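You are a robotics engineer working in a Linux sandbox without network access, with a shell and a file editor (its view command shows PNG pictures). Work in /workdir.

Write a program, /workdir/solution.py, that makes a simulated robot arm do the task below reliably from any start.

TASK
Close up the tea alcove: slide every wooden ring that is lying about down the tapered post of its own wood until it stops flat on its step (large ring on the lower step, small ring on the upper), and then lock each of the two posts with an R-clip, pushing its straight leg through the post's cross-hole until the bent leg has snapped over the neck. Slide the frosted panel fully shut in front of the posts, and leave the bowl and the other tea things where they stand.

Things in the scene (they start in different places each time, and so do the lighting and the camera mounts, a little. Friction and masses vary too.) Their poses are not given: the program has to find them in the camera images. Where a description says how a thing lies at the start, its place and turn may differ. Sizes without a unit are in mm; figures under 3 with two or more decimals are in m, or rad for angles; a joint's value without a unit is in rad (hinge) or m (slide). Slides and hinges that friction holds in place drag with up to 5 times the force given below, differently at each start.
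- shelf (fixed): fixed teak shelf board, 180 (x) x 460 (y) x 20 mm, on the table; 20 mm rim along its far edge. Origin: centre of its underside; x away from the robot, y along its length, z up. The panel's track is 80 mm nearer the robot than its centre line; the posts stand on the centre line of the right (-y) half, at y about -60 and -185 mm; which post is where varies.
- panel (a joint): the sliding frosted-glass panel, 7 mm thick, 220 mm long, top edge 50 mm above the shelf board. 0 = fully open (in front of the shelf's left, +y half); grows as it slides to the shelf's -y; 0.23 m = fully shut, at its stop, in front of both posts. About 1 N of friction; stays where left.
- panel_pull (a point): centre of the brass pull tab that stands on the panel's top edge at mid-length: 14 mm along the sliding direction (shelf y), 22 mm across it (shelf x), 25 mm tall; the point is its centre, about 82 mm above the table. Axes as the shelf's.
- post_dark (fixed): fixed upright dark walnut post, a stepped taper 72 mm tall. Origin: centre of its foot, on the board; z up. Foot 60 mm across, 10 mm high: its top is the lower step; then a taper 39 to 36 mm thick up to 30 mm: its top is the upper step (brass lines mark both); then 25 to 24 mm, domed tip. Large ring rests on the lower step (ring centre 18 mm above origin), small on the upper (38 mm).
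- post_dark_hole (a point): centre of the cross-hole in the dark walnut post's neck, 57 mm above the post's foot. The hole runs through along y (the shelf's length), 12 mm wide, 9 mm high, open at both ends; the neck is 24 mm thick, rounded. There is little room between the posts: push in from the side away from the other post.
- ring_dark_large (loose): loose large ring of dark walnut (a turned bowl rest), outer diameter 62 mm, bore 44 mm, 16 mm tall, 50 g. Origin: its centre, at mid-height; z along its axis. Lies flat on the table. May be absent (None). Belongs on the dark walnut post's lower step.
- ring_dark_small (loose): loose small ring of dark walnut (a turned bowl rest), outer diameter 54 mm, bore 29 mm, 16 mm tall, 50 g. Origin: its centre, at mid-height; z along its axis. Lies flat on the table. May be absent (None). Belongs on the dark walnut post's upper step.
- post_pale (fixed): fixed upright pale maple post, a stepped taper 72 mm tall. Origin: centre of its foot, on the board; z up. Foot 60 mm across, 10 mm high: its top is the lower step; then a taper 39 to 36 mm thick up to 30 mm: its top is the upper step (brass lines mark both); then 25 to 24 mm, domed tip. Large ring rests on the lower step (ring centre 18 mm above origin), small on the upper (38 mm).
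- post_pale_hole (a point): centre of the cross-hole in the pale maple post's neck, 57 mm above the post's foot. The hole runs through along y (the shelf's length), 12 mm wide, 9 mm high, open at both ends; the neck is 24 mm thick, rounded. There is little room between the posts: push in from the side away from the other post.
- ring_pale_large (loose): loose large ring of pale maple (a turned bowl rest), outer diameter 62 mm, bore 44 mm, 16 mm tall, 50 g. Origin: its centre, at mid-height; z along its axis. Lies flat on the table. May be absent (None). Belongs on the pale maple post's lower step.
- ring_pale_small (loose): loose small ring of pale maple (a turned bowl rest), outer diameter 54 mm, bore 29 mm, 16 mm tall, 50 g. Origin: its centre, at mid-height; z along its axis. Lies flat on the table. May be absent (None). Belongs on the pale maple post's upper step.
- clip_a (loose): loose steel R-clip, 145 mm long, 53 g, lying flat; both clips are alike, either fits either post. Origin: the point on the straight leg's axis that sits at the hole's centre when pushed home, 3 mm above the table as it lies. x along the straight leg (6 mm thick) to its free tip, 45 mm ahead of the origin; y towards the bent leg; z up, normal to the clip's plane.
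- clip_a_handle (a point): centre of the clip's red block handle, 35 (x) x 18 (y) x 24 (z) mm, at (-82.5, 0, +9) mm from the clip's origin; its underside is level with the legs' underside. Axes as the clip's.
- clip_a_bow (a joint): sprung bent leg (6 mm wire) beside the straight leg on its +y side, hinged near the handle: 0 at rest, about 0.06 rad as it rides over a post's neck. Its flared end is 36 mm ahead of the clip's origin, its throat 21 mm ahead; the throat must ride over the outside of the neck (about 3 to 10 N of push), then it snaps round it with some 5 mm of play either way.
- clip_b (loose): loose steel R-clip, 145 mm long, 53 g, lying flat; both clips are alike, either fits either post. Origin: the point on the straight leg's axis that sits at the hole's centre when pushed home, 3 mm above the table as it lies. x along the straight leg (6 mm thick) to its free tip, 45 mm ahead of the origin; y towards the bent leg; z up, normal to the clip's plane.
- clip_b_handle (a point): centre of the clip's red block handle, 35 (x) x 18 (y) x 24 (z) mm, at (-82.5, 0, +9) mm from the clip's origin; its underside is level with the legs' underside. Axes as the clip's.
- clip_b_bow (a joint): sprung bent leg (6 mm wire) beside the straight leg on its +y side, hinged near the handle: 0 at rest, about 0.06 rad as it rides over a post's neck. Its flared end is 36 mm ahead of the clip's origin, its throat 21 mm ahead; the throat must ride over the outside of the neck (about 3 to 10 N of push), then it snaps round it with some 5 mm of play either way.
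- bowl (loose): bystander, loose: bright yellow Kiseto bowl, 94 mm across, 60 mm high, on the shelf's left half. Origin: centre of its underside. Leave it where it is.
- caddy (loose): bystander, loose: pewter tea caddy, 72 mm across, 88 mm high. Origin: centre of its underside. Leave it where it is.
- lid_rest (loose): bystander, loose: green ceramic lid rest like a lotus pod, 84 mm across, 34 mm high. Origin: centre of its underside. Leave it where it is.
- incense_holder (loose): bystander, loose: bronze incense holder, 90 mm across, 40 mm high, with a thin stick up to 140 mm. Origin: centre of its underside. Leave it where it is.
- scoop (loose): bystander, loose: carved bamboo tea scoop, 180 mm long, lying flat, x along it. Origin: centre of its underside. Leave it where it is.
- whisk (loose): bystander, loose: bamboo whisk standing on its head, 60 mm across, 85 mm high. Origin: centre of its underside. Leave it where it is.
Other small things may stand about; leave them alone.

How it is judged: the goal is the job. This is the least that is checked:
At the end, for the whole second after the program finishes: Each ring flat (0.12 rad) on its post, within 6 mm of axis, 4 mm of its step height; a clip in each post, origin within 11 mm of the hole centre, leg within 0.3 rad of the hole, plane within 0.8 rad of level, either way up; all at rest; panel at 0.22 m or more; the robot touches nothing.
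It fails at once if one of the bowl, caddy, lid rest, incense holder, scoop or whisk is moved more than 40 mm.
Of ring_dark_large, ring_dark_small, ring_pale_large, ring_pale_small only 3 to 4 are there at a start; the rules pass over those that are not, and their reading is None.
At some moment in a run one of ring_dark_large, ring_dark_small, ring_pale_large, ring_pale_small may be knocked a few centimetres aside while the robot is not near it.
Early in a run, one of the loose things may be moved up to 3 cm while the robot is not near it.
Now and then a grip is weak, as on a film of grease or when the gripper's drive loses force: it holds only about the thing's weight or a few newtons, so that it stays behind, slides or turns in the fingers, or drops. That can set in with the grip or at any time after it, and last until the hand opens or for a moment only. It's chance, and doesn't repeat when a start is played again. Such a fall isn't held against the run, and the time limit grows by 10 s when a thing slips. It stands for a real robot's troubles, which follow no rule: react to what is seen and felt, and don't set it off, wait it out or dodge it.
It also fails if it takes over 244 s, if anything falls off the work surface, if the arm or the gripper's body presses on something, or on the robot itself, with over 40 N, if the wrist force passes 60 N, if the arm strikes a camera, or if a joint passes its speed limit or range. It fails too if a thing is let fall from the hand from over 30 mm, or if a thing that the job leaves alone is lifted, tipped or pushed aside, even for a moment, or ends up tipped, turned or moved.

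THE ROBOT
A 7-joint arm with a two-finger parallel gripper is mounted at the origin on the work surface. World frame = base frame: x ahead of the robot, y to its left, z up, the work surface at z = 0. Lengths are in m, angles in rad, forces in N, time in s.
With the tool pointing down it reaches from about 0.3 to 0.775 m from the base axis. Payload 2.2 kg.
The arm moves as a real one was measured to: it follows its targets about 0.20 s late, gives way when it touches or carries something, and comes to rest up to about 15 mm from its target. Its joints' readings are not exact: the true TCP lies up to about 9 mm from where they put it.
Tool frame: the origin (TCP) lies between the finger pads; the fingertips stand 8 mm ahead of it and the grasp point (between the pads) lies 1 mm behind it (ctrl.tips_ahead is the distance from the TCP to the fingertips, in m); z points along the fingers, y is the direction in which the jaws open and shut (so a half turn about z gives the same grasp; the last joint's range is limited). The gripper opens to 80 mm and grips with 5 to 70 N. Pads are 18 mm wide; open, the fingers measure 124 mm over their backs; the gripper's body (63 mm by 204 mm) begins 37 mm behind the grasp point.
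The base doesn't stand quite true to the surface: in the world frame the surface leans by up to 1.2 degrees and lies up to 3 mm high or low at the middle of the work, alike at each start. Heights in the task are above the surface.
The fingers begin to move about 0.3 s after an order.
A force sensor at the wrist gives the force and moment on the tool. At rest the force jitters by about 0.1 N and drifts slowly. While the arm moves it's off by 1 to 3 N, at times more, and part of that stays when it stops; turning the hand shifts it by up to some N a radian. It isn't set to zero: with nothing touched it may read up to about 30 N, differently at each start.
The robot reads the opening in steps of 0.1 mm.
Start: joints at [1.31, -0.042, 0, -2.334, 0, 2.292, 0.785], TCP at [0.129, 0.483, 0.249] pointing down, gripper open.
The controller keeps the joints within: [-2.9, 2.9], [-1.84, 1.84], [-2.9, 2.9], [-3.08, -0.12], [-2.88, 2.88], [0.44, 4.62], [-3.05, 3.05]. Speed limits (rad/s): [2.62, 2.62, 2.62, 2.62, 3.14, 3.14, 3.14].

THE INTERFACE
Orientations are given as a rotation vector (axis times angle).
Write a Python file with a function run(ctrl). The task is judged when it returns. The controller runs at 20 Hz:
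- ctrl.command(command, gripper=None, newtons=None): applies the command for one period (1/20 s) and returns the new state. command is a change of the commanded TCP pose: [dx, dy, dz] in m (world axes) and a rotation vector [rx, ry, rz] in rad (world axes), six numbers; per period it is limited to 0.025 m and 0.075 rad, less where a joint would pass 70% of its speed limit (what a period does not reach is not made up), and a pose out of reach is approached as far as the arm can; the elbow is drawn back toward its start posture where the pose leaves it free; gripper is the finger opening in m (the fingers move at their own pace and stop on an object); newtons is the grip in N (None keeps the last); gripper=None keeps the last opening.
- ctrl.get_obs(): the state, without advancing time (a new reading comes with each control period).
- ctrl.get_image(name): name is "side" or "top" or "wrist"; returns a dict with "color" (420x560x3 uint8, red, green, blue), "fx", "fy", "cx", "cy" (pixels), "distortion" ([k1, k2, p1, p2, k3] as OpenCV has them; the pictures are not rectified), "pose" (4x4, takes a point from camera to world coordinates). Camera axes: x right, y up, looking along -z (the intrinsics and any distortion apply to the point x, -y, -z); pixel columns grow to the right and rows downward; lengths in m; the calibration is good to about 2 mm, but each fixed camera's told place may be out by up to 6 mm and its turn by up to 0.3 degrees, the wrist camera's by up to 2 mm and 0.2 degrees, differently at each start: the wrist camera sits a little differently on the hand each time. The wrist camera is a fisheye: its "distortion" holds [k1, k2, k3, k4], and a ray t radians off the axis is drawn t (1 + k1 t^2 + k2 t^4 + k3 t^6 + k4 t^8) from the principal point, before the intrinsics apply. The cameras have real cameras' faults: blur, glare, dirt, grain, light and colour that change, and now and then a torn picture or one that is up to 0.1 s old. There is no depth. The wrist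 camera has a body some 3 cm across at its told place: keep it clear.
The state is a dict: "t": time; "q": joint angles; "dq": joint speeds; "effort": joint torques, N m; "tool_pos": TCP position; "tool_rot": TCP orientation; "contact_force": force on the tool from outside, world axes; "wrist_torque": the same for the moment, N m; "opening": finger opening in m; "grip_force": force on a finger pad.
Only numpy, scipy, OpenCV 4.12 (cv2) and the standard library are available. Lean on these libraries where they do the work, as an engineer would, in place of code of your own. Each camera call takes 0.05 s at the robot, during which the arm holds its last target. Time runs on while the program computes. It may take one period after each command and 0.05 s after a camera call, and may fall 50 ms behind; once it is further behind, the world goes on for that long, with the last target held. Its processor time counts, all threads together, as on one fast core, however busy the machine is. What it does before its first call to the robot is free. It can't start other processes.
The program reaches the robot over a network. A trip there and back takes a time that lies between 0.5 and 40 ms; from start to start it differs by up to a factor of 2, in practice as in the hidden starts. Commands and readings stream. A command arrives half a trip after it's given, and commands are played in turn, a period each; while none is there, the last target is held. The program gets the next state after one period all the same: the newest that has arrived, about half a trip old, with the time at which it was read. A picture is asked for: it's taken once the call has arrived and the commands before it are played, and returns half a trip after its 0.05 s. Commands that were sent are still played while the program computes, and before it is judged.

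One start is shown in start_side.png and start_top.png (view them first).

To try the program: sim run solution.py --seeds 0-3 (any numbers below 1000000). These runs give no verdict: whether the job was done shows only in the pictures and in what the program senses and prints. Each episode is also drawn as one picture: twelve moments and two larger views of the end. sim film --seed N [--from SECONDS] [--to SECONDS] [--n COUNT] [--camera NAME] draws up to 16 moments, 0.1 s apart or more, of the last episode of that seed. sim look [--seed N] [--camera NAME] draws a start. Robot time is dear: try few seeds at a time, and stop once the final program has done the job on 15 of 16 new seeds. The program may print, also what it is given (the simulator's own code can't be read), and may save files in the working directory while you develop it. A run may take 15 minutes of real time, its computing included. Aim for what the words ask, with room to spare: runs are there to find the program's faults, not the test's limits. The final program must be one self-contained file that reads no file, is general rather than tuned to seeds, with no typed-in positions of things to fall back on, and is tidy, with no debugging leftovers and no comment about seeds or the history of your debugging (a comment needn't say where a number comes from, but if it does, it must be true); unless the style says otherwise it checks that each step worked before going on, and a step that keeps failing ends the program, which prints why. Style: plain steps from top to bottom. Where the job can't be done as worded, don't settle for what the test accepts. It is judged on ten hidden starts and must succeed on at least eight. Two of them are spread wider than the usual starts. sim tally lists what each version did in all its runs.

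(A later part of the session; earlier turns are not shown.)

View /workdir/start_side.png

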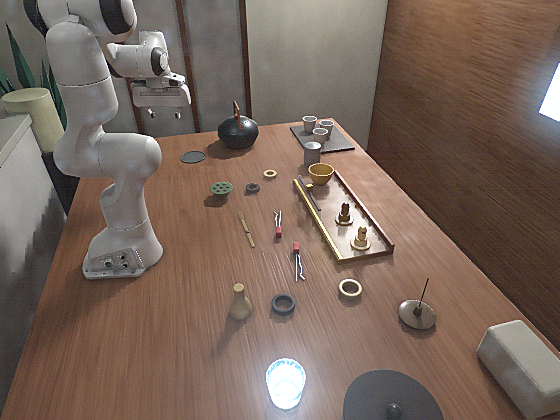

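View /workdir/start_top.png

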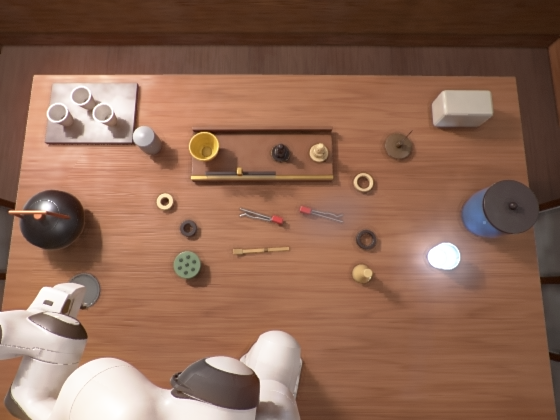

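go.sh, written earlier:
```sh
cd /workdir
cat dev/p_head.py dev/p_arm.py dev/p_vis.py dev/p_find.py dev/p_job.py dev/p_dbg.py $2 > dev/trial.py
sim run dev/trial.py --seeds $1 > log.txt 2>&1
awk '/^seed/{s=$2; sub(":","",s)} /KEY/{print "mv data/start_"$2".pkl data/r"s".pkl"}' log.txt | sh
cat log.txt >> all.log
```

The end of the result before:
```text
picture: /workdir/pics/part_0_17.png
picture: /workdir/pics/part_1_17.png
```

View /workdir/pics/part_0_17.png

```bash
cd /workdir; time bash dev/go.sh 100-107; grep -v 'ring?\|clip?\|stick?\|yaw \|ring fit\|touch True\|post again\|panel force\|clip fit' log.txt | cut -c1-190
```

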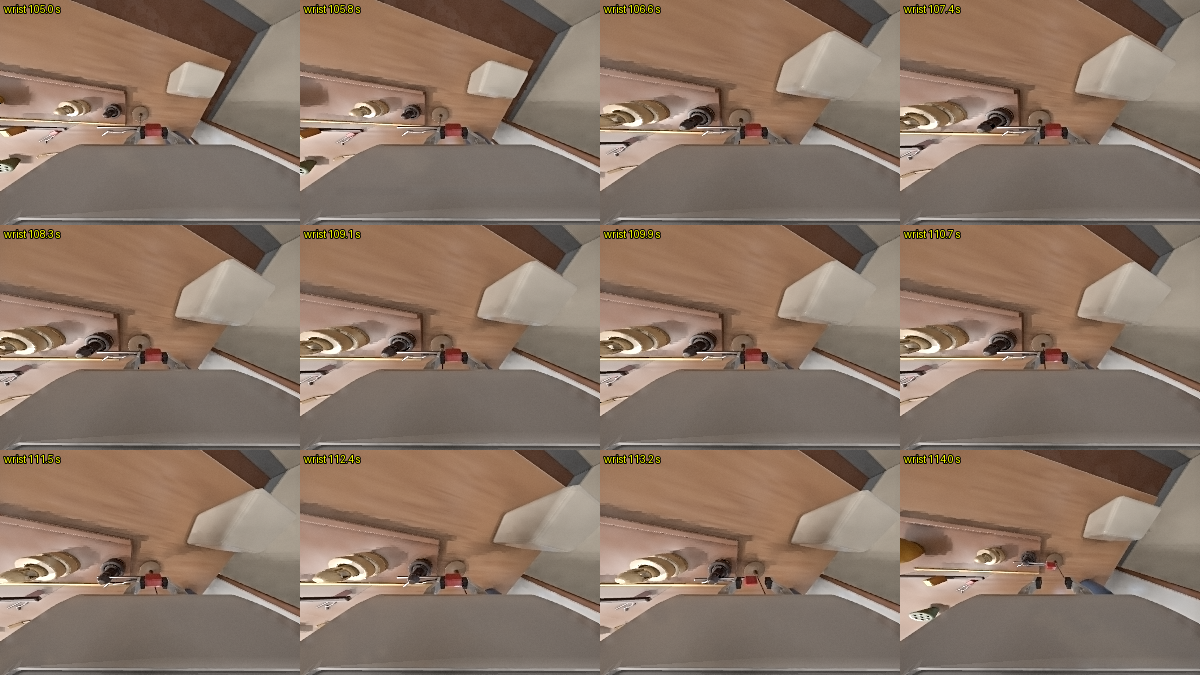

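```text
seed 100: ran (194.9 s, 1.15 s of it while the program computed)
  peaks (forces smoothed over 0.04 s; joint_speed as a share of its limit): {'wrist_N': 16.52, 'joint_speed': 0.58}
  printed:
       [5.9] post dark [580.  -42.5  20. ] [594.2 -39.5  23.4] 0.74
       [5.9] post pale [ 575.  -167.5   20. ] [ 582.8 -165.2   20.9] 0.87
       [5.9] pull [-77.9 101.8  82.5] 0.50 0.46
      5.9 s  measure the shelf: done
       [14.9] rings {('pale', 'large'): array([451., 355.,  10.]), ('dark', 'large'): array([544., 398.,  10.]), ('pale', 'small'): array([ 557., -442.,   10.])}
     14.9 s  find the rings and clips: done
       [24.9] ring in hand [-0.5 -1.9  8. ] tilt 0.01 sup 0.74
       [28.2] ring in hand [-0.  -1.7  7.3] tilt 0.02 sup 0.71
       [32.0] slide 2.1 [-0.8  0.4 -2.1] [ 0.1 -0.1  0.3]
       [34.8] seated? [ 1.3 -1.4 -1. ] sup 0.89 like 0.77 sum 1.66
     34.8 s  thread the large pale ring: done
       [46.2] ring in hand [-0.7 -1.2  7.3] tilt 0.01 sup 0.79
       [48.9] ring in hand [-1.  -1.4  7.9] tilt 0.01 sup 0.83
       [52.8] slide 2.0 [-0.6  0.  -2. ] [0.1 0.3 0.1]
       [55.5] seated? [ 0.8 -0.2  2.3] sup 0.95 like 0.78 sum 1.73
     55.5 s  thread the large dark ring: done
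       [66.6] ring in hand [ 0.8 -1.8  8.7] tilt 0.01 sup 0.69
       [69.1] ring in hand [ 0.7 -1.8  8.9] tilt 0.01 sup 0.65
       [72.5] slide 4.7 [ 0.9 -2.3 -4.7] [-4.1  3.5  5.8]
       [73.7] slide 4.9 [-0.2  0.9 -4.9] [-0.1  0.3  1.5]
       [76.3] slide 4.8 [ 2.2 -1.3 -4.8] [-2.6  1.5  4.1]
       [78.1] slide 5.2 [-1.   0.2 -5.2] [ 2.5 -0.9  1. ]
       [80.7] slide 5.1 [ 1.2 -0.4 -5.1] [-0.6  0.2  2.6]
       [83.3] slide 6.6 [ 3.1 -2.8 -6.6] [-1.8  1.4  4.3]
     83.6 s  thread the small pale ring: the ring does not go down the post
       [102.4] ring in hand [-0.6 -1.9  8.9] tilt 0.01 sup 0.65
       [104.6] ring in hand [-0.5 -1.9  8.7] tilt 0.01 sup 0.64
       [108.3] slide 2.9 [ 0.9 -2.  -2.9] [-6.7  3.9  7. ]
       [111.5] seated? [ 0.9 -0.9 -0.7] sup 1.00 like 0.91 sum 1.91
    111.5 s  thread the small pale ring: done
    113.3 s  measure the incense stick: done
       [115.8] grips ['0.62', '9.69', '11.59'] [0.0, 0.0, 0.0]
       [115.8] grips ['9.87', '9.93', '0.94'] [0.0, 0.0, 0.0]
    126.3 s  lock the pale post: the clip is not in the fingers
       [131.2] grips ['9.96', '9.86', '10.89'] [0.0, 0.0, 0.0]
       [131.2] grips ['9.86', '9.93', '0.94'] [0.0, 0.0, 0.0]
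       [139.9] clip in hand [-0.5 -1.5  3.7] [130.1   1.8  10.8] 0.73
       [139.9] plan 0.00 [0.0, 0.0, 0.0]
       [144.5] clip in hand [ 0.4 -1.4  1.2] [130.8   1.4  11.2] 0.68
       [147.0] post at hole [-0.6 -1.  -1.2] 0.38
       [149.5] feed 0 0 45.6 [-0.3 -0.2 -1.8]
       [152.0] pushed -1.4 [ 0.4  1.  -2.1]
       [155.0] clip on post [-6.9  2.9 -1.2] [-0.46, -0.22, 0.03] leg 0.22 0.96
    155.0 s  lock the pale post: done
       [157.8] grips ['0.12', '0.06', '10.57'] [0.0, 0.0, 0.0]
       [165.2] clip in hand [-2.9 -1.8  8.6] [  -1.3 -132.4   16.7] 0.84
       [165.2] plan 0.00 [0.0, 0.0, 0.0]
       [169.4] clip in hand [-3.8 -1.8 10.4] [  -0.9 -132.4   17.3] 0.78
       [170.9] post at hole [-0.2  0.3  0.2] 0.76
       [173.1] feed 0 0 45.7 [ 0.1 -0.1  0.4]
       [175.7] pushed -1.5 [-0.1  2.2 -0.4]
       [178.1] clip on post [-1.7  5.  -1. ] [-0.5, -0.2, -0.05] leg 0.21 0.87
    178.1 s  lock the dark post: done
       [182.0] pull [-74.9 101.1  82.3] 0.23 0.50
       [190.2] panel True [ -71.7 -114.9   85.4] [ 3.  10.8 -7.1]
       [192.9] pull [ -81.2 -114.    82.5] 0.23 0.75
    192.9 s  shut the panel: done
    KEY 1799228702655103
seed 101: ran (139.08 s, 1.03 s of it while the program computed)
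  peaks (forces smoothed over 0.04 s; joint_speed as a share of its limit): {'wrist_N': 12.38, 'joint_speed': 0.49}
  printed:
       [5.8] post dark [672.5 -47.5  20. ] [681.1 -53.3  24.3] 0.68
       [5.8] post pale [ 675.  -172.5   20. ] [ 680.9 -179.6   21.7] 0.86
       [5.8] pull [-83.3  76.5  82.6] 0.45 0.80
      5.8 s  measure the shelf: done
       [12.3] rings {('dark', 'large'): array([ 412., -189.,   11.]), ('dark', 'small'): array([ 544., -381.,   11.]), ('pale', 'small'): array([564., 298.,  11.])}
     12.3 s  find the rings and clips: done
       [25.6] ring in hand [ 0.  -0.7  7.7] tilt 0.04 sup 0.85
       [29.4] ring in hand [-0.4 -1.4  7.8] tilt 0.05 sup 0.79
       [33.5] slide 2.2 [-0.7  0.3 -2.2] [-0.   0.1  0.3]
       [36.5] seated? [ 0.1 -0.3  1.9] sup 1.00 like 0.79 sum 1.79
     36.5 s  thread the large dark ring: done
       [46.9] ring in hand [-1.3 -1.2  8.3] tilt 0.01 sup 0.85
       [49.2] ring in hand [-1.6 -1.2  8.9] tilt 0.03 sup 0.82
       [53.0] slide 2.1 [-0.9 -0.4 -2.1] [-0.1  0.4  0.5]
       [55.9] seated? [0.7 0.1 1.2] sup 0.33 like 0.85 sum 1.19
     55.9 s  thread the small dark ring: done
       [65.8] ring in hand [ 0.2 -1.4  8. ] tilt 0.01 sup 0.84
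       [68.5] ring in hand [-0.7 -1.4  8.8] tilt 0.02 sup 0.82
       [72.2] slide 1.9 [ 0.5 -0.4 -1.9] [-1.8  0.6  2.3]
       [75.0] seated? [ 1.  -0.9 -0.8] sup 0.95 like 0.90 sum 1.85
     75.0 s  thread the small pale ring: done
     76.7 s  measure the incense stick: done
       [79.1] grips ['0.36', '0.41', '10.23'] [0.11, 0.11, 0.13]
       [79.1] grips ['10.76', '9.79', '11.85'] [0.11, 0.11, 0.13]
       [85.8] clip in hand [-2.1 -1.3  6.9] [  1.  129.3  13.5] 0.86
       [85.8] plan 0.10 [-0.2, -0.0, 0.0]
       [89.7] clip in hand [-2.2 -1.   8.3] [  2.  129.6  13.4] 0.87
       [91.9] post at hole [0.8 0.1 0.7] 0.48
       [94.3] feed 0 0 45.8 [ 0.5 -0.1  0.4]
       [96.8] pushed -1.0 [ 0.3  0.3 -0.1]
       [99.5] clip on post [-5.4 -0.3 -0.6] [-0.53, -0.2, -0.03] leg 0.20 0.92
     99.5 s  lock the pale post: done
       [103.3] grips ['10.52', '9.76', '11.72'] [0.0, 0.0, 0.0]
       [105.3] pull [-82.8  76.8  82.6] 0.39 0.81
       [113.0] panel True [ -80.6 -114.8   85.6] [ 2.1 11.2 -1.3]
       [115.7] pull [ -80.8 -114.4   82.5] 0.34 0.83
       [117.9] grips ['0.54', '0.44', '11.25'] [0.0, 0.0, 0.0]
       [126.4] clip in hand [ 0.3 -1.6  9.6] [   2.2 -132.2   16.7] 0.89
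       [126.4] plan 0.00 [0.0, 0.0, 0.0]
       [128.5] clip in hand [-0.3 -1.4 10.7] [   2.5 -132.1   16.2] 0.82
       [129.7] post at hole [-0.4 -0.1  0.1] 0.80
       [132.0] feed 0 0 45.8 [-0.6 -0.1  0.7]
       [134.6] pushed -1.0 [ 0.8  2.5 -0.8]
       [137.2] clip on post [-2.5  4.1  0.3] [-0.4, -0.23, 0.01] leg 0.23 0.89
    137.2 s  lock the dark post: done
    KEY 1799228611041185
seed 102: ran (141.66 s, 0.84 s of it while the program computed)
  peaks (forces smoothed over 0.04 s; joint_speed as a share of its limit): {'wrist_N': 12.69, 'joint_speed': 0.61}
  printed:
       [5.9] post dark [717.5  17.5  20. ] [721.    6.7  25.3] 0.74
       [5.9] post pale [ 712.5 -107.5   20. ] [ 715.1 -119.4   20.9] 0.79
       [5.9] pull [-74.8  96.   82.3] 0.32 0.35
      5.9 s  measure the shelf: done
       [17.2] rings {('dark', 'large'): array([ 442., -305.,   11.]), ('dark', 'small'): array([606., 305.,  11.]), ('pale', 'large'): array([ 550., -403.,   11.])}
     17.2 s  find the rings and clips: done
       [26.5] ring in hand [-2.1 -1.6  9.4] tilt 0.00 sup 0.87
       [29.2] ring in hand [-2.5 -1.5  9.9] tilt 0.01 sup 0.69
       [33.2] slide 2.2 [-0.7 -0.3 -2.2] [-0.   0.1  0. ]
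       [36.2] seated? [-0.1  0.2 -0.7] sup 0.95 like 0.92 sum 1.87
     36.2 s  thread the large dark ring: done
       [47.2] ring in hand [-0.5 -2.1  9.2] tilt 0.05 sup 0.55
       [49.8] ring in hand [-0.8 -2.  10.4] tilt 0.02 sup 0.75
       [53.7] slide 2.2 [-0.9  0.1 -2.2] [ 0.1  0.3 -0. ]
       [56.5] seated? [ 1.  -1.  -0.9] sup 1.00 like 0.79 sum 1.79
     56.5 s  thread the large pale ring: done
       [68.0] ring in hand [-1.3 -1.6 10. ] tilt 0.01 sup 0.75
       [70.4] ring in hand [-2.3 -1.6 10.4] tilt 0.02 sup 0.77
       [74.2] slide 2.1 [-1.   0.2 -2.1] [-0.2  0.1  0.1]
       [77.0] seated? [1.2 0.5 0.8] sup 1.00 like 0.91 sum 1.91
     77.0 s  thread the small dark ring: done
     79.7 s  measure the incense stick: done
       [82.5] grips ['0.05', '0.15', '0.64'] [0.0, 0.0, 0.08]
       [82.5] grips ['0.12', '0.11', '0.52'] [0.0, 0.0, 0.08]
       [89.9] clip in hand [-0.5 -1.7  9. ] [  1.2 128.9  16.7] 0.76
       [89.9] plan 0.00 [0.0, 0.0, 0.0]
       [92.9] clip in hand [ 0.5 -1.8 10.8] [  0.9 128.7  20.9] 0.85
       [95.0] post at hole [-1.3 -0.5 -1.6] 0.53
       [97.5] feed 0 0 45.6 [-0.2 -0.5  0.5]
       [100.0] pushed -0.6 [ 0.4  0.8 -0.5]
       [103.2] clip on post [-6.1  5.4 -2.4] [-0.53, -0.21, -0.05] leg 0.21 0.55
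    103.2 s  lock the pale post: done
       [106.1] grips ['0.10', '0.04', '0.54'] [0.0, 0.0, 0.0]
       [113.6] clip in hand [-0.1 -1.8  7. ] [   2.2 -132.2   15.9] 0.80
       [113.6] plan 0.00 [0.0, 0.0, 0.0]
       [116.7] clip in hand [-0.2 -1.7  8.9] [   4.3 -132.4   13.1] 0.66
       [118.4] post at hole [-2.   1.2 -1.5] 0.52
       [120.6] feed 0 0 45.7 [-0.2  0.3  0.1]
       [123.1] pushed -1.1 [0.5 0.4 0.3]
       [126.4] clip on post [-4.9 -2.4 -1.2] [-0.51, -0.25, -0.01] leg 0.24 0.67
    126.4 s  lock the dark post: done
       [128.7] pull [-82.9  97.3  82.6] 0.24 0.66
       [137.1] panel True [ -80.2 -114.9   85.2] [ 4.8 11.  -4.4]
       [139.8] pull [ -80.  -113.6   82.4] 0.31 0.71
    139.8 s  shut the panel: done
    KEY 1799228610514186
seed 103: ran (183.55 s, 1.41 s of it while the program computed)
  peaks (forces smoothed over 0.04 s; joint_speed as a share of its limit): {'wrist_N': 13.72, 'joint_speed': 0.51}
  printed:
       [6.2] post dark [ 652.5 -280.    20. ] [ 658.4 -303.    21.9] 0.76
       [6.2] post pale [ 645.  -157.5   20. ] [ 652.2 -176.4   21. ] 0.83
       [6.2] pull [-81.1  73.8  82.5] 0.33 0.65
      6.2 s  measure the shelf: done
       [15.3] rings {('dark', 'small'): array([ 439., -329.,    9.]), ('dark', 'large'): array([587., 267.,   9.]), ('pale', 'large'): array([404., 235.,   9.]), ('pale', 'small'): array([ 5
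     15.3 s  find the rings and clips: done
       [25.2] ring in hand [-0.2  0.1  9.2] tilt 0.02 sup 0.75
       [28.5] ring in hand [ 2.2 -0.4  9.8] tilt 0.01 sup 0.75
       [32.7] slide 2.1 [-0.7  0.3 -2.1] [-0.5  0.1  0.1]
       [35.8] seated? [ 0.2 -0.7 -2. ] sup 0.89 like 0.73 sum 1.62
     35.8 s  thread the large dark ring: done
       [47.5] ring in hand [-0.6 -0.7  8. ] tilt 0.01 sup 0.80
       [50.0] ring in hand [-0.8 -0.8  8. ] tilt 0.01 sup 0.73
       [54.1] slide 2.4 [-0.8  0.4 -2.4] [ 0.2 -0.1  0.3]
       [57.1] seated? [1.2 0.4 2. ] sup 0.76 like 0.81 sum 1.58
     57.1 s  thread the large pale ring: done
       [67.9] ring in hand [-1.7 -0.4  8.5] tilt 0.02 sup 0.92
       [71.6] ring in hand [-1.7 -0.4  8.5] tilt 0.02 sup 0.73
       [75.3] slide 1.0 [ 0.1 -0.4 -1. ] [-1.2  0.3 -0. ]
       [78.5] seated? [ 0.6 -0.6 -1.2] sup 0.54 like 0.71 sum 1.25
     78.5 s  thread the small dark ring: done
     90.5 s  thread the small pale ring: the ring is not in the fingers
       [103.9] ring in hand [-0.8 -0.2  8.8] tilt 0.01 sup 0.95
       [107.9] ring in hand [-1.  -0.7  8.9] tilt 0.02 sup 0.91
       [111.8] slide 3.4 [ 0.  -1.  -3.4] [-1.5  1.3  2.3]
       [114.7] seated? [0.4 0.1 0.8] sup 0.38 like 0.82 sum 1.20
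    114.7 s  thread the small pale ring: done
    117.2 s  measure the incense stick: done
       [119.8] grips ['0.90', '0.83', '10.76'] [0.38, 0.38, 1.32]
       [119.8] grips ['0.68', '10.93', '12.99'] [0.38, 0.38, 1.32]
       [130.5] clip in hand [-0.6 -0.5  9.8] [  1.6 130.2  15.1] 0.79
       [130.5] plan 0.32 [-0.2, 0.02, -0.18]
       [133.4] clip in hand [-0.9 -0.5  8.9] [  2.9 130.1  15.5] 0.87
       [135.5] post at hole [-1.1 -1.2 -2. ] 0.74
       [138.0] feed 0 0 46.0 [-0.3 -0.2 -0.1]
       [140.6] pushed -1.4 [-0.5 -3.8 -1.1]
       [143.7] clip on post [-7.9  2.9 -2.3] [-0.42, -0.18, -0.1] leg 0.20 0.73
    143.7 s  lock the dark post: done
       [147.1] grips ['0.23', '0.15', '0.39'] [0.0, 0.0, 0.0]
       [154.1] clip in hand [-3.6 -0.8  7.9] [  -0.3 -131.5   12.7] 0.81
       [154.1] plan 0.00 [0.0, 0.0, 0.0]
       [158.6] clip in hand [-4.9 -0.7  9.6] [   0.4 -131.4   12.5] 0.84
       [160.0] post at hole [2.2 1.6 0.9] 0.56
       [162.4] feed 0 0 45.6 [-0.9 -0.1  4.2]
       [164.9] pushed -0.9 [ 0.6  1.7 -2.2]
       [167.4] clip on post [-4.7  5.3 -0.2] [-0.46, -0.22, -0.01] leg 0.22 0.88
    167.4 s  lock the pale post: done
       [171.1] pull [-81.2  74.2  82.5] 0.31 0.93
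       [179.2] panel True [ -80.3 -112.8   86.3] [-2.7 11.5 -0.4]
       [181.7] pull [ -80.6 -113.2   82.4] 0.32 0.90
    181.7 s  shut the panel: done
    KEY 1799228674200076
seed 104: ran (172.42 s, 0.98 s of it while the program computed)
  peaks (forces smoothed over 0.04 s; joint_speed as a share of its limit): {'wrist_N': 12.92, 'joint_speed': 0.53}
  printed:
       [5.8] post dark [ 590.  -262.5   20. ] [ 601.4 -276.    21.2] 0.71
       [5.8] post pale [ 597.5 -140.    20. ] [ 609.9 -148.9   21.3] 0.84
       [5.8] pull [-81.4  86.7  82.5] 0.43 0.80
      5.8 s  measure the shelf: done
       [15.2] rings {('dark', 'large'): array([ 414., -356.,    9.]), ('pale', 'large'): array([473., 273.,   9.]), ('dark', 'small'): array([ 547., -404.,    9.]), ('pale', 'small'): array(
     15.2 s  find the rings and clips: done
       [24.2] ring in hand [-1.3 -1.7  7.4] tilt 0.01 sup 0.87
       [26.1] ring in hand [-1.5 -1.9  7.8] tilt 0.02 sup 0.85
       [30.1] slide 2.0 [-0.5 -0.2 -2. ] [-0.6  0.4  0.3]
       [32.8] seated? [ 0.8 -0.8 -0.6] sup 0.80 like 0.73 sum 1.53
     32.8 s  thread the large dark ring: done
     44.0 s  thread the large pale ring: the ring is not in the fingers
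       [55.8] ring in hand [ 0.2 -2.   7.7] tilt 0.01 sup 0.82
       [58.8] ring in hand [-0.  -2.2  7.9] tilt 0.02 sup 0.83
       [62.7] slide 2.2 [-0.7  0.4 -2.2] [-0.2 -0.2  0.5]
       [65.4] seated? [1.1 0.1 2.3] sup 0.67 like 0.90 sum 1.56
     65.4 s  thread the large pale ring: done
       [76.2] ring in hand [-0.2 -1.6  8.5] tilt 0.03 sup 0.73
       [78.5] ring in hand [-0.8 -2.   9.3] tilt 0.05 sup 0.83
       [81.5] slide 31.2 [ 1.6 -1.3 -5.7] [-2.6  1.4  5. ]
       [83.5] slide 2.1 [-0.6  0.2 -2.1] [-0.  -0.   0.1]
       [86.3] seated? [ 0.6 -0.7 -0.7] sup 0.92 like 0.78 sum 1.70
     86.3 s  thread the small dark ring: done
       [98.0] ring in hand [-0.2 -1.8  8.7] tilt 0.02 sup 0.90
       [100.8] ring in hand [-1.  -1.9  9.4] tilt 0.03 sup 0.80
       [103.5] slide 33.1 [ 0.7 -0.9 -5.8] [-2.4  1.2  5.7]
       [105.6] slide 3.0 [-0.7  0.3 -3. ] [-0.   0.4  0. ]
       [108.4] seated? [1.  0.  1.9] sup 0.47 like 0.93 sum 1.40
    108.4 s  thread the small pale ring: done
    110.9 s  measure the incense stick: done
       [113.4] grips ['9.74', '9.62', '11.08'] [0.05, 0.0, 0.23]
       [113.4] grips ['0.19', '0.21', '11.23'] [0.05, 0.0, 0.23]
       [120.1] clip in hand [-2.4 -1.9  7.5] [ -0.7 128.7  16.2] 0.78
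       [120.1] plan 0.05 [0.0, 0.0, -0.04]
       [124.5] clip in hand [-2.5 -1.7  9.1] [  1.4 128.9  14.9] 0.77
       [126.5] post at hole [ 0.6 -0.9 -0.8] 0.31
       [129.1] feed 0 0 45.9 [-0.2  0.  -0.3]
       [131.6] pushed -0.9 [ 0.6 -0.   0.4]
       [134.0] clip on post [-6.6  0.1 -1.3] [-0.55, -0.22, -0.06] leg 0.22 0.90
    134.0 s  lock the dark post: done
       [137.8] grips ['0.08', '0.25', '10.54'] [0.0, 0.0, 0.0]
       [146.3] clip in hand [ 0.5 -1.7 10.6] [  2.5 128.9  15.7] 0.93
       [146.3] plan 0.00 [0.0, 0.0, 0.0]
       [149.9] clip in hand [-0.4 -1.9 10.2] [  1.3 128.7  16.1] 0.78
       [151.2] post at hole [-0.8  1.3 -0.6] 0.54
       [153.6] feed 0 0 45.5 [-0.3 -0.3  2.3]
       [156.1] pushed -0.7 [ 0.6 -0.2  1.1]
       [158.4] clip on post [-3.6  1.7 -0.6] [-0.48, -0.19, -0.03] leg 0.20 0.91
    158.4 s  lock the pale post: done
       [159.8] pull [-81.4  86.9  82.5] 0.36 0.83
       [167.9] panel True [ -80.6 -114.3   85.9] [ 0.5 11.  -0.7]
       [170.6] pull [ -81.1 -113.3   82.5] 0.35 0.83
    170.6 s  shut the panel: done
    KEY 1799228911091939
seed 105: ran (135.4 s, 1.47 s of it while the program computed)
  peaks (forces smoothed over 0.04 s; joint_speed as a share of its limit): {'wrist_N': 13.53, 'joint_speed': 0.48}
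  printed:
       [5.7] post dark [ 660. -240.   20.] [ 660.2 -257.2   22.1] 0.74
       [5.7] post pale [ 660. -115.   20.] [ 661.  -130.4   22. ] 0.80
       [5.7] pull [-81.4  74.   82.5] 0.35 0.68
      5.7 s  measure the shelf: done
       [12.3] rings {('dark', 'large'): array([ 499., -346.,   10.]), ('dark', 'small'): array([416., 248.,  10.]), ('pale', 'small'): array([ 567., -439.,   10.])}
     12.3 s  find the rings and clips: done
       [23.2] ring in hand [-1.7  0.2  8.8] tilt 0.02 sup 0.80
       [25.0] ring in hand [-1.7  0.4  8.8] tilt 0.02 sup 0.87
       [29.0] slide 2.0 [-0.3 -0.1 -2. ] [-0.6  0.1  0.1]
       [31.8] seated? [-0.  -0.4 -1.2] sup 1.00 like 0.78 sum 1.78
     31.8 s  thread the large dark ring: done
       [42.5] ring in hand [-2.   0.6  8.9] tilt 0.01 sup 0.82
       [45.5] ring in hand [-2.3  0.3  9.2] tilt 0.00 sup 0.81
       [49.3] slide 1.1 [ 0.8 -0.6 -1.1] [-3.9  1.7  3. ]
       [52.0] seated? [ 0.6 -0.7 -1.1] sup 1.00 like 0.81 sum 1.81
     52.0 s  thread the small dark ring: done
       [62.9] ring in hand [-1.4  0.7  8.9] tilt 0.01 sup 0.88
       [66.6] ring in hand [-2.1  0.1  9.6] tilt 0.01 sup 0.66
       [70.4] slide 2.4 [ 0.5 -0.3 -2.4] [-3.2  0.9  4.5]
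       [73.2] seated? [1.8 0.8 0.9] sup 0.37 like 0.93 sum 1.30
     73.2 s  thread the small pale ring: done
     75.8 s  measure the incense stick: done
       [78.2] grips ['0.36', '0.27', '0.75'] [0.26, 0.26, 0.35]
       [78.2] grips ['10.04', '9.95', '11.28'] [0.26, 0.26, 0.35]
       [85.2] clip in hand [-3.3  0.1  9.4] [   0.1 -130.6   14.3] 0.89
       [85.2] plan 0.32 [-0.2, 0.02, -0.18]
       [87.6] clip in hand [-3.7  0.1 10.1] [   0.2 -130.6   13.8] 0.88
       [89.9] post at hole [ 0.1 -0.7 -0.4] 0.72
       [92.2] feed 0 0 45.6 [ 0.2  0.2 -0.3]
       [94.8] pushed -0.1 [0.1 2.3 1.2]
       [97.0] clip on post [-4.8  4.3 -1.4] [-0.41, -0.16, -0.08] leg 0.18 0.85
     97.0 s  lock the dark post: done
       [99.6] grips ['9.75', '9.67', '10.90'] [0.0, 0.0, 0.0]
       [101.4] pull [-80.9  74.6  82.5] 0.32 0.77
       [109.2] panel True [ -79.8 -112.5   86.3] [-1.4 11.  -0.2]
       [111.9] pull [ -80.8 -113.6   82.4] 0.29 0.92
       [114.2] grips ['0.12', '0.05', '10.79'] [0.0, 0.0, 0.0]
       [120.9] clip in hand [-3.3  0.2  7.6] [   0.3 -130.4   14.3] 0.85
       [120.9] plan 0.00 [0.0, 0.0, 0.0]
       [124.7] clip in hand [-3.7  0.3  8.1] [   1.4 -130.3   14. ] 0.80
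       [126.0] post at hole [ 1.3 -0.6  1. ] 0.75
       [128.4] feed 0 0 45.6 [-0.6 -0.7  3.4]
       [130.9] pushed -1.4 [ 1.1  0.7 -0.4]
       [133.4] clip on post [0.1 2.9 0.5] [-0.44, -0.21, 0.01] leg 0.21 0.91
    133.4 s  lock the pale post: done
    KEY 1799228821162758
seed 106: ran (123.77 s, 1.02 s of it while the program computed)
  peaks (forces smoothed over 0.04 s; joint_speed as a share of its limit): {'wrist_N': 12.31, 'joint_speed': 0.46}
  printed:
       [5.9] post dark [ 670.  -192.5   20. ] [ 676.5 -199.9   23.9] 0.73
       [5.9] post pale [670. -70.  20.] [678.5 -73.2  22.8] 0.86
       [5.9] pull [-81.8 113.7  82.5] 0.35 0.83
      5.9 s  measure the shelf: done
       [12.4] rings {('dark', 'large'): array([ 559., -454.,   11.]), ('pale', 'large'): array([ 494., -354.,   11.]), ('dark', 'small'): array([531., 295.,  11.]), ('pale', 'small'): array(
     12.4 s  find the rings and clips: done
       [24.3] ring in hand [-0.6 -0.9  7.7] tilt 0.01 sup 0.83
       [26.5] ring in hand [-0.5 -0.8  7.6] tilt 0.01 sup 0.78
       [30.5] slide 2.2 [-0.8  0.3 -2.2] [0.  0.2 0.8]
       [33.3] seated? [ 0.7 -0.5  0. ] sup 0.65 like 0.49 sum 1.15
     33.3 s  thread the large dark ring: done
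       [42.6] ring in hand [-1.3 -1.2  8.4] tilt 0.01 sup 0.63
       [45.2] ring in hand [-0.7 -1.3  7.6] tilt 0.01 sup 0.71
       [49.3] slide 2.3 [-0.8 -0.2 -2.3] [ 0.2 -0.3  0.3]
       [52.1] seated? [1.3 0.5 1.2] sup 1.00 like 0.84 sum 1.84
     52.1 s  thread the large pale ring: done
       [63.9] ring in hand [ 0.8 -1.   8.2] tilt 0.05 sup 0.93
       [68.5] ring in hand [ 0.7 -1.   7.5] tilt 0.05 sup 0.89
       [72.2] slide 2.0 [-0.4 -0.3 -2. ] [-0.9  0.1  0.1]
       [75.0] seated? [ 0.6 -0.4 -0. ] sup 0.46 like 0.56 sum 1.01
     75.0 s  thread the small dark ring: done
       [86.3] ring in hand [-0.8 -1.1  7.8] tilt 0.01 sup 0.81
       [89.1] ring in hand [-1.1 -1.4  7.5] tilt 0.03 sup 0.73
       [92.9] slide 1.6 [-0.  -0.  -1.6] [-0.9  0.5  0.3]
       [95.7] seated? [1.  0.3 1.3] sup 0.43 like 0.84 sum 1.27
     95.7 s  thread the small pale ring: done
     98.3 s  measure the incense stick: done
       [100.9] grips ['11.01', '10.54', '11.72'] [0.26, 0.26, 0.0]
       [100.9] grips ['10.11', '9.97', '11.66'] [0.26, 0.26, 0.0]
       [102.8] pull [-81.8 114.8  82.5] 0.28 0.80
       [111.2] panel True [ -80.2 -113.8   85.4] [ 0.1 11.3 -0.9]
       [113.9] pull [ -80.3 -113.7   82.4] 0.26 0.79
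       [116.1] grips ['10.14', '10.13', '11.44'] [0.26, 0.26, 0.0]
       [116.1] grips ['10.14', '10.15', '11.72'] [0.26, 0.26, 0.0]
    116.1 s  lock the dark post: there is no room to grip a clip in a way that suits the post
       [117.8] grips ['10.14', '10.14', '11.72'] [0.26, 0.26, 0.0]
       [117.8] grips ['10.11', '10.11', '11.41'] [0.26, 0.26, 0.0]
    117.8 s  lock the dark post: there is no room to grip a clip in a way that suits the post
       [119.5] grips ['10.15', '10.13', '11.48'] [0.26, 0.26, 0.0]
       [119.5] grips ['10.14', '10.14', '11.72'] [0.26, 0.26, 0.0]
    119.5 s  lock the dark post: there is no room to grip a clip in a way that suits the post
       [121.1] grips ['10.15', '10.15', '11.72'] [0.26, 0.26, 0.0]
       [121.1] grips ['10.15', '10.12', '11.66'] [0.26, 0.26, 0.0]
    121.1 s  lock the dark post: there is no room to grip a clip in a way that suits the post
    Stopping: could not lock the dark post in 4 tries; there is no room to grip a clip in a way that suits the post
    KEY 1799228854436872
seed 107: ran (138.95 s, 0.95 s of it while the program computed)
  peaks (forces smoothed over 0.04 s; joint_speed as a share of its limit): {'wrist_N': 12.42, 'joint_speed': 0.46}
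  printed:
       [5.6] post dark [680. -95.  20.] [688.9 -97.5  22.4] 0.75
       [5.6] post pale [675.   27.5  20. ] [684.4  29.6  22.9] 0.88
       [5.6] pull [-81.8 105.6  82.6] 0.37 0.73
      5.6 s  measure the shelf: done
       [12.2] rings {('dark', 'large'): array([504., 518.,  11.]), ('pale', 'large'): array([ 550., -204.,   11.]), ('pale', 'small'): array([456., 180.,  11.])}
     12.2 s  find the rings and clips: done
       [23.2] ring in hand [-2.2 -0.9 10.2] tilt 0.01 sup 0.85
       [26.3] ring in hand [-2.7 -1.  10.3] tilt 0.02 sup 0.86
       [30.3] slide 2.1 [-0.5 -0.  -2.1] [-0.4  0.5  0.1]
       [33.0] seated? [ 0.3 -0.3 -0.1] sup 0.95 like 0.82 sum 1.77
     33.0 s  thread the large dark ring: done
       [43.3] ring in hand [-1.1 -1.   8.9] tilt 0.00 sup 0.82
       [45.4] ring in hand [-0.6 -0.9  8.2] tilt 0.01 sup 0.81
       [49.4] slide 2.3 [-0.9  0.1 -2.3] [-0.5  0.4 -0.1]
       [52.3] seated? [1.2 0.6 0.1] sup 0.41 like 0.75 sum 1.16
     52.3 s  thread the large pale ring: done
       [62.1] ring in hand [-1.4 -0.9  8.9] tilt 0.01 sup 0.83
       [64.2] ring in hand [-1.5 -1.   8.9] tilt 0.01 sup 0.91
       [68.0] slide 3.5 [-1.5 -0.  -3.5] [-0.1  0.   1.8]
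       [70.8] seated? [ 0.4  0.2 -0.3] sup 0.50 like 0.86 sum 1.36
     70.8 s  thread the small pale ring: done
     73.8 s  measure the incense stick: done
       [76.2] grips ['0.01', '0.09', '0.40'] [0.0, 0.0, 0.0]
       [76.2] grips ['11.28', '11.31', '0.58'] [0.0, 0.0, 0.0]
       [83.1] clip in hand [-2.9 -1.   7.5] [ -1.2 129.5  16.5] 0.83
       [83.1] plan 0.00 [0.0, 0.0, 0.0]
       [87.4] clip in hand [-3.  -0.8  7.3] [ -0.1 129.6  17.4] 0.70
       [88.8] post at hole [-1.6 -1.  -1.9] 0.52
       [91.2] feed 0 0 45.5 [-0.1 -0.1  0. ]
       [93.7] pushed -1.1 [ 0.4  0.1 -0.1]
       [96.1] clip on post [-6.6  2.9 -2.4] [-0.62, -0.2, -0.07] leg 0.21 0.81
     96.1 s  lock the dark post: done
       [100.2] grips ['11.29', '11.31', '0.57'] [0.0, 0.0, 0.0]
       [109.5] clip in hand [ 2.5 -0.5  4.9] [133.    1.3  13.7] 0.78
       [109.5] plan 0.00 [0.0, 0.0, 0.0]
       [115.3] clip in hand [ 3.  -0.8  2.7] [133.4   1.5  12.6] 0.80
       [116.8] post at hole [-1.3  0.   0.5] 0.83
       [119.1] feed 0 0 46.0 [ 0.2 -0.4  0. ]
       [121.6] pushed -1.4 [0.3 0.9 0.2]
       [123.9] clip on post [-4.   2.7 -1.1] [-0.41, -0.2, 0.03] leg 0.20 0.90
    123.9 s  lock the pale post: done
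       [126.3] pull [-81.4 105.7  82.5] 0.32 0.98
       [134.4] panel True [ -81.1 -113.7   85.2] [-0.3 11.5 -2.2]
       [137.1] pull [ -81.3 -113.5   82.4] 0.32 0.98
    137.1 s  shut the panel: done
    KEY 1799228924203564
seed 100 drawn, picture: /workdir/pics/film_49_100.png
seed 101 drawn, picture: /workdir/pics/film_49_101.png
seed 102 drawn, picture: /workdir/pics/film_49_102.png
seed 103 drawn, picture: /workdir/pics/film_49_103.png
seed 104 drawn, picture: /workdir/pics/film_49_104.png
seed 105 drawn, picture: /workdir/pics/film_49_105.png
seed 106 drawn, picture: /workdir/pics/film_49_106.png
seed 107 drawn, picture: /workdir/pics/film_49_107.png
8 run

real	9m20.330s
user	0m0.069s
sys	0m0.014s
```

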